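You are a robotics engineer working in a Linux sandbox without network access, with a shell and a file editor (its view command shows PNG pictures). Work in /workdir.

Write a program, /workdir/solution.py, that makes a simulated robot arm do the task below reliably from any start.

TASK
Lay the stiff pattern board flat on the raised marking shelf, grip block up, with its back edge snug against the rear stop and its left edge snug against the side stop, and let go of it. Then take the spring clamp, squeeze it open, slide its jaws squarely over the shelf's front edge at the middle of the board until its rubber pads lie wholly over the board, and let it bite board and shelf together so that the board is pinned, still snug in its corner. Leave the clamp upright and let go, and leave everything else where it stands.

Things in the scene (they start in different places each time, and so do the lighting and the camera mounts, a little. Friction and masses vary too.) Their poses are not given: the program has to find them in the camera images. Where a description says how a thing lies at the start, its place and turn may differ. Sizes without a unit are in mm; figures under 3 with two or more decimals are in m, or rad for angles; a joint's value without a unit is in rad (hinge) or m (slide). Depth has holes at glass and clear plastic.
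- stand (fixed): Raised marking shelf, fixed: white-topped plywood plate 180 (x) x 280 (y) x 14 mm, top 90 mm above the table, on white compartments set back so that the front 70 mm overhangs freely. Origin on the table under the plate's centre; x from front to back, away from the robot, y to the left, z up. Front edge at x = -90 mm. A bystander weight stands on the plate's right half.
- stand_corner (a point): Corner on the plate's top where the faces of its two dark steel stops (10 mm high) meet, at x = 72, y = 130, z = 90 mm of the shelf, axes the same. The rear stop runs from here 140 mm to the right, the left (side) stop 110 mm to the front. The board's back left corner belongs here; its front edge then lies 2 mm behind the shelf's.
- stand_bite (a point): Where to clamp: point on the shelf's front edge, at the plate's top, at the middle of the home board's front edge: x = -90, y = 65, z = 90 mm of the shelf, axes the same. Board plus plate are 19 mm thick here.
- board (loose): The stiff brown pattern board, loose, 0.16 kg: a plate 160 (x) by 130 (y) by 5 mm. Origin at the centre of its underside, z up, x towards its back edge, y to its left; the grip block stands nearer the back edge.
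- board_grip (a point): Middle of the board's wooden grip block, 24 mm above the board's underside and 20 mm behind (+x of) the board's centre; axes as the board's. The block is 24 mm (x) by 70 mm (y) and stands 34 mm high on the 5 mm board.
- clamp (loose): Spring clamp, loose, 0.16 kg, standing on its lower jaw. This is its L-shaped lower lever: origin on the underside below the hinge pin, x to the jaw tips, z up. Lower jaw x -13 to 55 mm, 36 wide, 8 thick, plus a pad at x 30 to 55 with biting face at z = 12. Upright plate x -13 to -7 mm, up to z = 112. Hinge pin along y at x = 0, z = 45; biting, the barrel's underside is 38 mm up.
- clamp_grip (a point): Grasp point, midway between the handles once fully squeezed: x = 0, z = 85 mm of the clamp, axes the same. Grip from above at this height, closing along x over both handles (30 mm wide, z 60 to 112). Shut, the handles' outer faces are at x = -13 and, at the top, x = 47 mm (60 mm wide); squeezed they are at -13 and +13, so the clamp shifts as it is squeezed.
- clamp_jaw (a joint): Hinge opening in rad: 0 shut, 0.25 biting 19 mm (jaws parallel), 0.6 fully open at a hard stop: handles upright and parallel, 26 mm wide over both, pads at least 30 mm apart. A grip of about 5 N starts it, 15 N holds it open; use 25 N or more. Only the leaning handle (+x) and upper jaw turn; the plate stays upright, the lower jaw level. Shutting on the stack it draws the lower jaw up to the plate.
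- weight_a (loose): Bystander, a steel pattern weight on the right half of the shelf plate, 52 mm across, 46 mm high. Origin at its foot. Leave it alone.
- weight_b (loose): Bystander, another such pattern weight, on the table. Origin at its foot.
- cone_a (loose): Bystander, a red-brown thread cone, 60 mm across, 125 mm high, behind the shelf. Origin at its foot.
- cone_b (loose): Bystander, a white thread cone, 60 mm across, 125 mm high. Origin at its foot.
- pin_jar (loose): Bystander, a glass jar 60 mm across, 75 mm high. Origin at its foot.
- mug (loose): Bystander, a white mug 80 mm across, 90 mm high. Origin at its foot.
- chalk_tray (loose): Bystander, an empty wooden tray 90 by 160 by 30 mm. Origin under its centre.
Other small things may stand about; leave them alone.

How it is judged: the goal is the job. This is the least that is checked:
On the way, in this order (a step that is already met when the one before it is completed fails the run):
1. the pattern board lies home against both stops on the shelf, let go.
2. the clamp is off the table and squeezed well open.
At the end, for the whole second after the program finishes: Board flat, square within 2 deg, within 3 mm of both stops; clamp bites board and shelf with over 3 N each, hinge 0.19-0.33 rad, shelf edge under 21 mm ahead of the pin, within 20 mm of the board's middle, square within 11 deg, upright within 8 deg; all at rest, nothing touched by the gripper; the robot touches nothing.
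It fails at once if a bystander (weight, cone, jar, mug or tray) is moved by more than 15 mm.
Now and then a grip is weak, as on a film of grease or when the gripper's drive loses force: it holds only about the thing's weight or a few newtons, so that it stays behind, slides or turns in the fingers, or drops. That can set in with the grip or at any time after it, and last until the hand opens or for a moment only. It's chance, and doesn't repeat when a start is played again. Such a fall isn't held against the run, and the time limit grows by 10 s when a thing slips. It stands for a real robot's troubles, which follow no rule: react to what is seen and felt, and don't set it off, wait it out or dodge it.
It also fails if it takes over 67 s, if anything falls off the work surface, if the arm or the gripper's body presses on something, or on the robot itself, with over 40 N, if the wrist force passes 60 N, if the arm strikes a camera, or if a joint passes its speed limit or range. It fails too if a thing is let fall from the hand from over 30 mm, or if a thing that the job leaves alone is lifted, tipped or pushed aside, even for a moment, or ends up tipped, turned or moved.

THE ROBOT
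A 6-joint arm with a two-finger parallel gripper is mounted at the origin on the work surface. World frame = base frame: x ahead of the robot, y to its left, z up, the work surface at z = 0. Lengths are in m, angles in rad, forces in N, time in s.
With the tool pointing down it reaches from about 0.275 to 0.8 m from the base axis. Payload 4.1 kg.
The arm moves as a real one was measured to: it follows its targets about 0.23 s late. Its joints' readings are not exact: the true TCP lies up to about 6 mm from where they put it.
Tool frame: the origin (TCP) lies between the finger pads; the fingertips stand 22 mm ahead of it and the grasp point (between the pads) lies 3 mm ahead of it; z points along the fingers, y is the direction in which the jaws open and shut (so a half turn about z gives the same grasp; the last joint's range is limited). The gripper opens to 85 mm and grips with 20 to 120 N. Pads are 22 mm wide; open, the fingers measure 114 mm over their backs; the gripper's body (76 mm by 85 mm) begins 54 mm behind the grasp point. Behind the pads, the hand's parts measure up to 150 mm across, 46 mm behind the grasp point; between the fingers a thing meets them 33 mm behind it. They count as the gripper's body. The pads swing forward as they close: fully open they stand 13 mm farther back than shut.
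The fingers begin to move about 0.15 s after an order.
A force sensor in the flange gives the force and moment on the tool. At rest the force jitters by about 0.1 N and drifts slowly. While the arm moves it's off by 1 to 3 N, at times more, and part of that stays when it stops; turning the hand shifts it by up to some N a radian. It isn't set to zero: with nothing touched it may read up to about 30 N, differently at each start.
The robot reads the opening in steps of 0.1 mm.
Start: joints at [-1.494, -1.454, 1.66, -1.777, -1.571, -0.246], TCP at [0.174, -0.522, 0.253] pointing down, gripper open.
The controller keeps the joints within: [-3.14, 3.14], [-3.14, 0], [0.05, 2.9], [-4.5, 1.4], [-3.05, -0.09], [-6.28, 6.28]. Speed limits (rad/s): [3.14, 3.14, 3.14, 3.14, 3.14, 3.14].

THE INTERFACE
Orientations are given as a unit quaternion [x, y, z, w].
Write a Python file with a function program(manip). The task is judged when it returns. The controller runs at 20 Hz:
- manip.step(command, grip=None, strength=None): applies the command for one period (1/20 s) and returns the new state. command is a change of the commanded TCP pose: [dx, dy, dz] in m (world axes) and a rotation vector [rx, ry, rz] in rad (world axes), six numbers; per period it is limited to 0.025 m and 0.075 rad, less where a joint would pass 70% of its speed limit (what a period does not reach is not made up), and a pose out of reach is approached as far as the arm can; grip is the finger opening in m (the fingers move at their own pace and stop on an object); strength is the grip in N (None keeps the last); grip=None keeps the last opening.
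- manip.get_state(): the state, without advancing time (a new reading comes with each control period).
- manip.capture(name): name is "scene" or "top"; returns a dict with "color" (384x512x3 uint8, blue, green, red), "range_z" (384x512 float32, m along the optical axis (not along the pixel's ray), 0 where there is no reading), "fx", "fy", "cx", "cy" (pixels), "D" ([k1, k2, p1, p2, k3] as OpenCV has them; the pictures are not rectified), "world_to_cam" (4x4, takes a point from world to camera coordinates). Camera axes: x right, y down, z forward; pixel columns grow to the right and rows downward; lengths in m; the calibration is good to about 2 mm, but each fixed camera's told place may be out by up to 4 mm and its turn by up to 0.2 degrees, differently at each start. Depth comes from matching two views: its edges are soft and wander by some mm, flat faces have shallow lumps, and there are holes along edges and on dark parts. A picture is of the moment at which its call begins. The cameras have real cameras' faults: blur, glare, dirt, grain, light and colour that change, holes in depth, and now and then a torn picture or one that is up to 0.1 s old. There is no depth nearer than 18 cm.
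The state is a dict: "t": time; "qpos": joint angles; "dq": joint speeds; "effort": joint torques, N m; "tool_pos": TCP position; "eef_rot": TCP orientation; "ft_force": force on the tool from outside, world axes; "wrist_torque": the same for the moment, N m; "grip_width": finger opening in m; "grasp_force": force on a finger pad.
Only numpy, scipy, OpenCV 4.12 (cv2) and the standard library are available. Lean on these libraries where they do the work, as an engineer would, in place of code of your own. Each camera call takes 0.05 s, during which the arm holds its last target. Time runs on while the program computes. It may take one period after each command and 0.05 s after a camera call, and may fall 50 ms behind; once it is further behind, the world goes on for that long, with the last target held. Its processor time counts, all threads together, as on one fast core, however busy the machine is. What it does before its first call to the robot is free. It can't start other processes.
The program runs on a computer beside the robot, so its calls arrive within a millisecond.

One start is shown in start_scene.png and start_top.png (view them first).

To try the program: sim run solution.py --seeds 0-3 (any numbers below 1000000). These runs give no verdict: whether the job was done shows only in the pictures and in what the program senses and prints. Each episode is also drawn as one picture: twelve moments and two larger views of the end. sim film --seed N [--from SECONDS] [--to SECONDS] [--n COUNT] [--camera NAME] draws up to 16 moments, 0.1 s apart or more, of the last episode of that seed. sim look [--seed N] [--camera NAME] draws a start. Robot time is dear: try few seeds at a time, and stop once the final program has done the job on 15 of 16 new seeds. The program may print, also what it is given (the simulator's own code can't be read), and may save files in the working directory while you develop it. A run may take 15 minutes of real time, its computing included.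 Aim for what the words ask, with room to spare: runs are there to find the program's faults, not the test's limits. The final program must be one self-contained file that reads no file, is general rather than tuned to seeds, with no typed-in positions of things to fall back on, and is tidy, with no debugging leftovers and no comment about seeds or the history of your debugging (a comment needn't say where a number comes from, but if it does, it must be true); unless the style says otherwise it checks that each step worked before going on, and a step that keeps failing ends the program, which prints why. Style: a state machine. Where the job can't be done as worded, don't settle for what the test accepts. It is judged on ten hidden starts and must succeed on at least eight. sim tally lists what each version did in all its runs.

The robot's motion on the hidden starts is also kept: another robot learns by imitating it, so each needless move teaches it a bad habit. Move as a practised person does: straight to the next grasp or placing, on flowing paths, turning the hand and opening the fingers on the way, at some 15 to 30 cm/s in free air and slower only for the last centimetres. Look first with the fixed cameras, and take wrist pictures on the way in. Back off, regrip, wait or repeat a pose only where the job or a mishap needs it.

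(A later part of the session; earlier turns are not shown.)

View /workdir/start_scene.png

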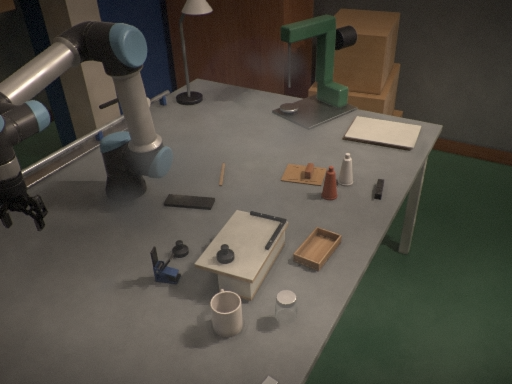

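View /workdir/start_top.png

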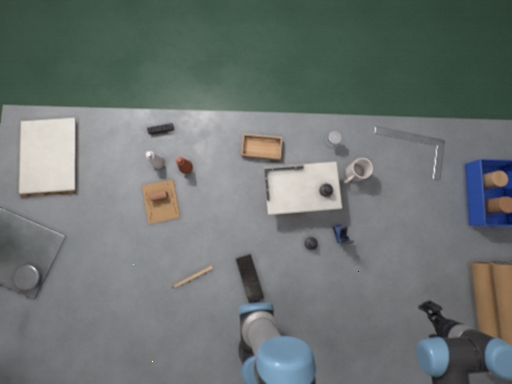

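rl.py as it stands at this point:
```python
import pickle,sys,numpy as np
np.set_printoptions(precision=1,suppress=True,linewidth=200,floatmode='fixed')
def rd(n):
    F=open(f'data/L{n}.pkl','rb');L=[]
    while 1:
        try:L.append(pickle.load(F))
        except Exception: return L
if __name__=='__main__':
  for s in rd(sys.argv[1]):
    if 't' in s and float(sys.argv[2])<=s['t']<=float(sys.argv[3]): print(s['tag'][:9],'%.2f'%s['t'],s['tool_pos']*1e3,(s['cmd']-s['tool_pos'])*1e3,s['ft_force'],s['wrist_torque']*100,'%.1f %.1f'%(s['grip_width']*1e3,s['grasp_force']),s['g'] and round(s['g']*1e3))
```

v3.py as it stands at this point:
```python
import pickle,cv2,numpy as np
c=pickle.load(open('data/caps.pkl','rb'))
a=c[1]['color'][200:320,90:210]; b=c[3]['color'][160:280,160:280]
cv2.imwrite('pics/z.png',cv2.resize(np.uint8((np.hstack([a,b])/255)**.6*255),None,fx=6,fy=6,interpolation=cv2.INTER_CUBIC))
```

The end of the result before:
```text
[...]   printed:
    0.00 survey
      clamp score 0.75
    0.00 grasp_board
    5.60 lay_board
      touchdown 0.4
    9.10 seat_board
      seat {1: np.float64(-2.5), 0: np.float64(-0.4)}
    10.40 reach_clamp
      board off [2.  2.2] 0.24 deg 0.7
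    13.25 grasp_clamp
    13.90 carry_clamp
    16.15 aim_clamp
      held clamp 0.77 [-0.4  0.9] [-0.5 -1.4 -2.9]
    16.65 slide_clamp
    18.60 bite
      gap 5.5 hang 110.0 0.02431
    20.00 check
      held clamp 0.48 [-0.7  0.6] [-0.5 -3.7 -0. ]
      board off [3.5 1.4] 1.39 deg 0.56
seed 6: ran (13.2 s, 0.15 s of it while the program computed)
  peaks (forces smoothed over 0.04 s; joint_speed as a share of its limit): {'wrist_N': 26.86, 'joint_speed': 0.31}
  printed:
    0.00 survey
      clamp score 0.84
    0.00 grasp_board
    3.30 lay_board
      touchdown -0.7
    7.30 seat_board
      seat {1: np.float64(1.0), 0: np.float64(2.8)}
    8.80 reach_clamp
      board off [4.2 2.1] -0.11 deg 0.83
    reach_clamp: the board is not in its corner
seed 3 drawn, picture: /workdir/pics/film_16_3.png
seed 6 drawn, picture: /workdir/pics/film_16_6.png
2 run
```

```bash
cd /workdir; cat > v4.py <<'E'
import sys
from rl import rd
exec(open('part_vision.py').read())
def views(n):
    out=[];cur=[]
    for s in rd(n):
        if 'cap' in s:
            if cur and (cur[0]['name']!=s['name'] or len(cur)==3): out.append(cur);cur=[]
            cur.append(s)
        elif cur: out.append(cur);cur=[]
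    if cur: out.append(cur)
    return [(c[0]['tag'],c[0]['name'],View([x['cap'] for x in c])) for c in out]
def draw(view,polys,c,s,N=380):
    p=view.project(c); k=N/(2*s)
    M=np.array([[k,0,N/2-k*p[0]],[0,k,N/2-k*p[1]]])
    im=cv2.warpAffine(np.uint8(np.clip((view.colour/2)**.7*255,0,255)),M,(N,N),flags=cv2.INTER_CUBIC)
    for P in polys:
        q=np.int32(((view.project(P)-p)*k+N/2)*16)
        cv2.polylines(im,[cv2.convexHull(q)],True,(0,255,0),1,cv2.LINE_AA,4)
    return im
if __name__=='__main__':
  rows=[]
  for n in sys.argv[1:]:
    V=views(n); sh=find_shelf(V[0][2],V[1][2]); t=[]
    for tag,name,v in V[2:]:
        v.shift=V[name=='scene'][2].shift
        t.append(draw(v,[sh.place(box(-.088,.072,.065,.095,.095)+[0,.065,0])],sh.point(-.03*(1+(name=='scene')*2),.065,.09),40))
    t=(t+[t[0]*0]*5)[:5]; rows.append(np.hstack(t))
  cv2.imwrite('pics/z.png',np.vstack(rows))
E
python3 v4.py 3 6; python3 rl.py 3 8.6 10.6;python3 rl.py 3 13.4 14.8;  python3 rl.py 3 18.5 20.4
```

View /workdir/pics/z.png

```text
lay_board 8.60 [581.3 -59.2 135.4] [ 0.1 -0.1 -7.8] [ 4.3 -0.2 -1.3] [-0.5 -7.6  4.3] 23.7 21.7 0.0
lay_board 8.65 [581.3 -59.3 133.2] [ 0.1 -0.1 -6.3] [ 4.4 -0.2 -1.0] [-2.4 -9.3  3.1] 23.7 21.6 0.0
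lay_board 8.70 [581.2 -59.3 131.4] [ 0.1 -0.1 -5.2] [ 3.9 -0.4 -1.4] [-1.1 -8.1  2.9] 23.7 21.6 0.0
lay_board 8.75 [581.2 -59.3 129.9] [ 0.1 -0.1 -4.4] [ 4.0 -0.2 -1.5] [ -1.8 -10.5   2.1] 23.7 21.6 0.0
lay_board 8.80 [581.2 -59.3 128.7] [ 0.1 -0.1 -3.9] [ 3.9 -0.2 -1.2] [-1.3 -8.6  3.3] 23.7 21.6 0.0
lay_board 8.85 [581.2 -59.3 127.7] [ 0.1 -0.0 -3.6] [ 4.0 -0.6 -1.3] [-1.3 -9.0  4.3] 23.7 21.6 0.0
lay_board 8.90 [581.2 -59.3 126.8] [ 0.1 -0.0 -3.4] [ 4.0 -0.5 -1.5] [-1.0 -8.2  3.7] 23.7 21.6 0.0
lay_board 8.95 [581.2 -59.3 125.9] [ 0.1 -0.0 -3.2] [ 4.0 -0.4 -1.0] [ -0.5 -10.0   4.0] 23.7 21.6 0.0
lay_board 9.00 [581.2 -59.3 125.1] [ 0.1 -0.0 -3.1] [ 4.7 -0.7 -1.4] [-1.7 -9.6  3.4] 23.7 21.6 0.0
lay_board 9.05 [581.3 -59.3 124.4] [ 0.1 -0.0 -3.1] [ 0.3  2.0 10.1] [22.5 73.0 -0.9] 23.7 23.4 0.0
lay_board 9.10 [581.5 -59.4 124.3] [-0.2  0.1  1.2] [-2.8  2.2 17.6] [ 38.5 180.2   0.5] 23.7 24.1 0.0
seat_boar 9.15 [581.6 -59.4 124.3] [0.4 0.8 1.1] [-1.9  1.2 16.0] [ 25.1 161.2  -0.4] 23.7 23.9 0.0
seat_boar 9.20 [581.6 -59.3 124.4] [1.1 1.4 1.0] [ 1.6 -0.4  6.6] [-15.4  63.6   1.9] 23.7 22.7 0.0
seat_boar 9.25 [581.6 -59.2 124.5] [1.7 2.1 1.0] [ 3.1 -1.5  1.5] [-44.7   9.0   3.2] 23.7 22.0 0.0
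seat_boar 9.30 [581.9 -58.9 124.6] [2.2 2.5 0.9] [ 3.5 -0.8  0.2] [-18.3  -5.0   0.8] 23.7 21.8 0.0
seat_boar 9.35 [582.2 -58.4 124.7] [2.5 2.7 0.7] [ 3.3 -0.5 -1.3] [-4.1 -6.1  4.2] 23.7 21.7 0.0
seat_boar 9.40 [582.7 -57.8 124.8] [2.7 2.8 0.6] [ 3.6 -0.8 -1.4] [-0.7 -8.5  4.2] 23.7 21.6 0.0
seat_boar 9.45 [583.2 -57.2 125.0] [2.9 3.0 0.5] [ 3.6 -1.2 -1.2] [-0.1 -8.6  3.2] 23.7 21.6 0.0
seat_boar 9.50 [583.8 -56.6 125.1] [2.9 3.0 0.4] [ 4.1 -1.2 -1.0] [-2.3 -7.2  4.8] 23.7 21.6 0.0
seat_boar 9.55 [584.4 -55.9 125.1] [3.0 3.1 0.3] [ 3.6 -0.9 -1.2] [-2.2 -6.7  2.6] 23.7 21.6 0.0
seat_boar 9.60 [585.1 -55.3 125.2] [3.0 3.1 0.2] [ 3.5 -0.9 -1.3] [-0.9 -8.0  3.8] 23.7 21.6 0.0
seat_boar 9.65 [585.7 -54.6 125.2] [3.1 3.2 0.2] [ 3.7 -1.0 -2.0] [-1.2 -8.6  2.2] 23.7 21.6 0.0
seat_boar 9.70 [586.4 -53.8 125.2] [3.1 3.2 0.2] [ 3.2 -1.0 -1.5] [-2.9 -9.6  2.9] 23.7 21.6 0.0
seat_boar 9.75 [587.0 -53.1 125.3] [3.1 3.2 0.2] [ 4.2 -0.9 -1.2] [-1.4 -7.0  4.4] 23.7 21.6 0.0
seat_boar 9.80 [587.7 -52.4 125.3] [3.1 3.2 0.2] [ 3.7 -0.8 -1.5] [-1.8 -8.6  3.3] 23.7 21.6 0.0
seat_boar 9.85 [588.4 -51.7 125.3] [3.1 3.2 0.2] [ 3.8 -0.8 -1.6] [-1.1 -7.6  5.6] 23.7 21.6 0.0
seat_boar 9.90 [589.0 -51.0 125.3] [3.1 3.2 0.2] [ 3.7 -1.0 -1.2] [-10.9  -4.5   0.1] 23.7 21.7 0.0
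seat_boar 9.95 [589.6 -50.6 125.3] [3.2 3.6 0.2] [ 1.8 -7.2 -0.8] [-173.6   47.8  -11.7] 23.7 21.8 0.0
seat_boar 10.00 [590.2 -50.4 125.3] [ 2.7 -0.4  0.1] [  0.2 -11.3  -1.1] [-292.3   86.7  -14.1] 23.7 21.9 0.0
seat_boar 10.05 [590.8 -50.3 125.3] [ 2.9 -0.5  0.1] [ -0.2 -11.7  -1.6] [-319.5   98.0  -12.8] 23.7 21.9 0.0
seat_boar 10.10 [591.3 -50.4 125.3] [ 3.0 -0.4  0.2] [ 1.3 -9.0 -2.0] [-244.8   71.3  -10.0] 23.7 21.8 0.0
seat_boar 10.15 [591.7 -50.5 125.2] [ 3.4 -0.2  0.2] [-8.7 -6.7  3.4] [-171.6  312.8  -18.8] 23.7 22.9 0.0
seat_boar 10.20 [591.8 -50.6 125.1] [-0.5 -0.2  0.4] [-16.0  -5.0   6.8] [-119.4  494.6  -18.9] 23.7 23.6 0.0
seat_boar 10.25 [591.9 -50.7 125.0] [-0.5 -0.2  0.5] [-17.1  -3.4   7.0] [-76.2 522.7 -18.8] 23.7 23.8 60
seat_boar 10.30 [591.8 -50.7 125.0] [-0.4 -0.1  0.4] [-10.7  -2.8   3.3] [-59.6 364.7 -19.9] 23.7 23.0 60
seat_boar 10.35 [591.7 -50.7 125.0] [-0.3 -0.1  0.5] [-4.7 -2.1 -0.7] [-47.1 215.5 -21.0] 23.7 22.3 60
seat_boar 10.40 [592.1 -50.7 125.3] [-0.7 -0.1  0.2] [ 3.7 -0.4 -0.1] [-1.1 -6.2  3.3] 29.6 0.0 60
reach_cla 10.45 [592.0 -50.7 125.4] [-0.6 -0.1  1.1] [ 3.5 -0.5 -0.0] [-0.5 -5.3  2.9] 36.9 0.0 85
reach_cla 10.50 [591.8 -50.8 125.5] [-0.4 -0.1  3.4] [ 3.4 -0.4  0.5] [-0.2 -2.8  3.1] 44.5 0.0 85
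reach_cla 10.55 [591.6 -50.8 125.8] [-0.2 -0.1  7.4] [ 3.6 -0.3 -0.3] [-1.7 -4.5  3.7] 51.9 0.0 85
reach_cla 10.60 [591.5 -50.8 126.7] [-0.1 -0.1 12.6] [ 3.8 -0.3 -0.6] [-1.4 -5.5  3.4] 59.1 0.0 85
grasp_cla 13.45 [ 512.5 -430.3   89.5] [ 0.0 -0.0 -3.5] [ 3.8 -0.3  0.3] [-1.2 -4.8  2.9] 85.0 0.0 85
grasp_cla 13.50 [ 512.5 -430.3   88.3] [ 0.0 -0.0 -2.3] [4.3 0.1 0.2] [-0.1 -6.5  3.0] 85.0 0.0 81
grasp_cla 13.55 [ 512.5 -430.3   87.5] [ 0.0 -0.0 -1.5] [ 3.9 -0.0  0.3] [-0.4 -6.4  3.5] 85.0 0.0 77
grasp_cla 13.60 [ 512.5 -430.2   87.0] [ 0.0 -0.0 -1.0] [ 4.1 -0.2 -0.1] [-1.5 -6.1  2.3] 85.0 0.0 73
grasp_cla 13.65 [ 512.5 -430.3   86.6] [ 0.0 -0.0 -0.6] [4.6 0.1 0.1] [-1.4 -5.7  2.6] 81.2 0.0 69
grasp_cla 13.70 [ 512.5 -430.3   86.4] [ 0.0 -0.0 -0.4] [ 4.2 -0.1  0.5] [ 0.4 -5.0  4.0] 77.3 0.0 65
grasp_cla 13.75 [ 512.6 -430.3   86.3] [ 0.0 -0.0 -0.3] [ 3.9 -0.4  0.7] [-3.3 -4.8  4.5] 73.3 0.0 61
grasp_cla 13.80 [ 512.5 -430.3   86.2] [ 0.0  0.0 -0.2] [ 3.7 -0.3  0.6] [-1.2 -4.8  2.9] 69.3 0.0 57
grasp_cla 13.85 [ 512.6 -430.3   86.1] [ 0.0  0.0 -0.1] [ 3.9 -0.3  1.0] [-0.0  0.4  3.8] 65.3 0.2 53
grasp_cla 13.90 [ 512.5 -430.3   86.1] [ 0.0  0.0 -0.1] [ 3.7 -0.0  0.5] [ 1.1 -3.7  2.9] 61.2 0.0 49
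carry_cla 13.95 [ 512.7 -430.6   86.6] [-0.2  0.3  0.7] [2.5 1.6 9.9] [52.6  9.6  6.7] 58.9 19.5 49
carry_cla 14.00 [ 512.8 -430.5   86.9] [-0.2  0.3  2.6] [2.7 0.9 7.8] [34.7 -9.5  6.9] 58.6 19.8 45
carry_cla 14.05 [ 512.8 -430.5   87.2] [-0.3  0.2  6.6] [4.8 0.6 5.4] [ 24.1 -68.2   6.1] 58.5 20.3 41
carry_cla 14.10 [ 512.9 -430.4   87.9] [-0.3  0.1 11.8] [4.8 0.4 4.0] [ 12.9 -73.8   4.5] 58.0 20.4 37
carry_cla 14.15 [ 512.8 -430.3   89.5] [-0.3  0.1 17.9] [4.6 0.0 3.0] [ 11.0 -66.0   3.0] 57.2 20.3 33
carry_cla 14.20 [ 512.8 -430.3   92.3] [-0.2  0.0 24.6] [5.0 0.2 1.3] [ 11.5 -61.3   3.2] 55.8 20.1 29
carry_cla 14.25 [ 512.8 -430.3   96.4] [-0.2  0.0 31.6] [4.6 0.1 0.5] [  9.3 -49.8   2.9] 53.6 19.7 25
carry_cla 14.30 [ 512.7 -430.3  102.0] [-0.3  0.2 37.3] [ 5.0  0.4 -0.2] [  5.8 -36.9   3.7] 50.4 19.1 21
carry_cla 14.35 [ 513.0 -430.6  109.5] [-1.6  1.7 40.3] [ 3.9 -0.3  7.7] [6.4 3.0 3.3] 42.8 24.4 17
carry_cla 14.40 [ 512.6 -430.5  117.6] [-3.6  4.3 42.3] [ 3.1 -0.6 -3.0] [-7.3 19.4  3.4] 35.0 12.3 13
carry_cla 14.45 [ 512.2 -430.0  126.2] [-7.3  8.5 42.3] [ 4.4  0.3 -3.2] [  0.6 -24.0   3.3] 27.0 11.1 9
carry_cla 14.50 [ 511.5 -429.0  135.6] [-12.2  14.0  39.3] [ 3.7 -0.5 -2.5] [-17.2   3.6   3.8] 24.3 49.9 5
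carry_cla 14.55 [ 509.7 -427.1  144.9] [-17.0  19.7  33.7] [ 4.5 -1.2 -1.8] [-12.2 -14.6   3.0] 24.3 49.9 1
carry_cla 14.60 [ 506.9 -423.9  153.5] [-21.1  24.5  26.7] [ 4.6 -1.6 -1.5] [-10.4 -12.7   3.1] 24.3 49.9 0.0
carry_cla 14.65 [ 503.2 -419.6  161.1] [-24.4  28.4  19.4] [ 5.1 -2.0 -0.7] [-11.5 -11.5   1.7] 24.3 50.0 0.0
carry_cla 14.70 [ 498.5 -414.2  167.1] [-27.7  32.2  13.4] [ 4.1 -0.9 -0.6] [ -8.9 -11.9   3.6] 24.3 49.9 0.0
carry_cla 14.75 [ 493.0 -407.8  171.6] [-31.2  36.2   8.9] [ 4.7  0.1 -1.1] [ -7.7 -10.9   2.8] 24.3 49.9 0.0
carry_cla 14.80 [ 486.7 -400.6  174.7] [-34.0  39.5   5.8] [ 4.8 -1.6 -1.1] [ -8.8 -11.2   2.7] 24.3 49.9 0.0
slide_cla 18.50 [468.2 -52.3 168.3] [10.0  0.3  0.1] [ 4.1 -0.5 -1.4] [ 0.2 -3.5  2.8] 24.3 49.9 0.0
slide_cla 18.55 [470.4 -52.2 168.3] [9.7 0.3 0.1] [ 4.2  0.0 -1.9] [-0.6 -3.6  3.5] 24.3 49.9 0.0
slide_cla 18.60 [472.6 -52.1 168.3] [8.6 0.3 0.1] [ 3.9  0.1 -1.6] [-0.3 -5.0  3.8] 24.3 49.9 0.0
bite 18.65 [474.7 -52.1 168.3] [6.5 0.2 0.8] [ 3.9 -0.1 -1.7] [-1.3 -6.4  3.2] 24.3 49.9 0.0
bite 18.70 [476.5 -52.0 168.4] [4.7 0.2 1.5] [ 3.4  0.3 -2.0] [ 0.0 -8.1  3.2] 24.3 49.9 0.0
bite 18.75 [477.9 -51.9 168.6] [3.3 0.1 2.0] [ 3.7 -0.4 -2.0] [ 0.5 -5.4  2.6] 24.3 49.9 0.0
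bite 18.80 [478.9 -51.9 168.8] [2.2 0.1 2.4] [ 3.8 -0.2 -1.7] [-0.2 -7.2  3.3] 24.3 49.9 0.0
bite 18.85 [479.6 -51.9 169.2] [1.5 0.0 2.7] [ 3.8 -0.5 -1.8] [ 0.3 -6.1  2.8] 24.3 49.9 0.0
bite 18.90 [480.1 -51.8 169.7] [ 1.1 -0.0  2.9] [ 4.0 -0.5 -1.5] [-0.5 -4.7  3.4] 24.3 49.9 0.0
bite 18.95 [480.4 -51.8 170.3] [ 0.7 -0.0  3.0] [ 3.8 -0.3 -1.9] [-1.5 -6.5  2.8] 24.3 49.9 0.0
bite 19.00 [480.6 -51.8 170.9] [ 0.5 -0.0  3.1] [ 4.0 -0.5 -1.9] [-1.1 -4.7  3.8] 24.3 49.9 0.0
bite 19.05 [480.8 -51.8 171.6] [ 0.4 -0.0  3.2] [ 3.8 -0.3 -2.0] [-0.0 -5.7  3.6] 24.3 49.9 0.0
bite 19.10 [480.9 -51.8 172.2] [ 0.3 -0.0  3.2] [ 4.0 -0.5 -2.0] [-0.6 -4.2  2.5] 24.3 49.9 0.0
bite 19.15 [480.9 -51.8 172.9] [ 0.2 -0.0  3.2] [ 4.0 -0.4 -2.4] [ 0.7 -4.1  2.2] 24.3 49.9 0.0
bite 19.20 [481.0 -51.8 173.6] [ 0.2 -0.0  3.2] [ 4.2 -0.6 -2.3] [ 0.5 -5.1  2.6] 24.3 49.9 0.0
bite 19.25 [481.0 -51.7 174.0] [ 0.2 -0.1  3.6] [ 12.5  -1.8 -20.2] [ -43.0 -243.6    0.6] 24.3 46.2 0.0
bite 19.30 [480.9 -51.6 174.1] [ 0.2 -0.2 -1.2] [ 18.1  -2.7 -31.1] [ -80.9 -408.2   -3.4] 24.3 45.6 0.0
bite 19.35 [480.9 -51.6 174.1] [ 1.4 -0.2 -1.2] [ 16.5  -2.8 -28.2] [ -79.6 -365.8   -2.4] 24.3 46.8 29
bite 19.40 [481.0 -51.7 174.0] [ 2.4 -0.1 -1.0] [  9.7  -2.2 -14.8] [ -44.0 -164.2    0.1] 24.3 49.6 32
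bite 19.45 [481.2 -51.8 173.9] [ 3.3  0.0 -0.9] [ 2.7 -1.1 -3.3] [-15.2  38.3   1.8] 24.3 51.8 36
bite 19.50 [481.6 -51.7 173.4] [ 4.0 -0.0 -0.5] [  6.5  -1.3 -10.5] [-11.7 -64.9   2.8] 28.9 5.3 39
bite 19.55 [482.4 -51.6 173.2] [ 4.4 -0.0 -0.2] [ 6.4 -0.5 -7.0] [ -3.2 -45.3   2.0] 32.4 5.2 42
bite 19.60 [483.3 -51.6 173.0] [ 4.6  0.0 -0.0] [ 5.6 -0.6 -6.7] [ -0.7 -44.1   2.8] 35.6 4.7 46
bite 19.65 [484.2 -51.6 172.9] [4.8 0.0 0.1] [ 6.0 -0.4 -5.9] [ -0.9 -43.3   2.3] 38.9 4.3 49
bite 19.70 [485.2 -51.6 172.8] [4.9 0.1 0.2] [ 6.1 -0.0 -5.7] [ -0.9 -40.8   2.3] 42.1 4.0 52
bite 19.75 [486.3 -51.5 172.7] [3.9 0.0 0.3] [ 5.4 -0.2 -5.3] [  0.6 -39.6   3.1] 45.4 3.7 85
bite 19.80 [487.4 -51.6 172.8] [2.8 0.0 0.2] [ 5.5 -0.4 -1.3] [  6.0 -40.1   1.5] 48.6 0.7 85
bite 19.85 [488.2 -51.6 173.0] [1.9 0.1 0.0] [ 4.2 -0.7  0.1] [-0.5 -7.7  4.3] 51.9 0.0 85
bite 19.90 [488.8 -51.6 173.0] [1.3 0.1 0.0] [ 3.7 -0.1  0.7] [-0.8 -7.1  3.4] 57.8 0.0 85
bite 19.95 [489.3 -51.6 173.0] [ 0.9  0.0 -0.0] [ 3.7 -0.1  0.2] [ 0.9 -8.0  2.5] 65.0 0.0 85
bite 20.00 [489.5 -51.6 173.0] [0.6 0.0 0.0] [3.5 0.3 0.8] [-1.2 -6.5  3.1] 72.0 0.0 85
check 20.05 [489.7 -51.5 173.0] [0.4 0.0 1.6] [ 3.8 -0.2  0.3] [-0.0 -5.2  4.7] 78.6 0.0 85
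check 20.10 [489.9 -51.5 173.0] [ 0.3 -0.0  3.3] [ 3.9 -0.4 -0.0] [-0.1 -5.2  2.1] 84.4 0.0 85
check 20.15 [489.9 -51.5 173.4] [ 0.2 -0.0  7.1] [ 3.3 -0.6 -0.3] [-0.6 -6.8  4.3] 85.0 0.0 85
check 20.20 [490.0 -51.5 174.3] [ 0.2 -0.0 12.0] [ 3.8 -0.4 -0.6] [-0.5 -6.4  3.2] 85.0 0.0 85
check 20.25 [490.0 -51.5 176.0] [ 0.2 -0.0 17.7] [ 4.0 -0.8 -1.0] [-0.5 -7.3  3.5] 85.0 0.0 85
check 20.30 [490.0 -51.5 178.7] [ 0.1 -0.0 24.1] [ 3.6  0.4 -1.4] [-0.1 -5.3  2.9] 85.0 0.0 85
check 20.35 [490.1 -51.5 182.8] [ 0.1 -0.0 30.3] [ 3.6  0.2 -1.6] [-0.2 -5.5  3.3] 85.0 0.0 85
check 20.40 [490.1 -51.5 188.2] [ 0.0  0.0 34.0] [ 3.7 -0.5 -1.6] [ 1.1 -4.2  2.1] 85.0 0.0 85
```

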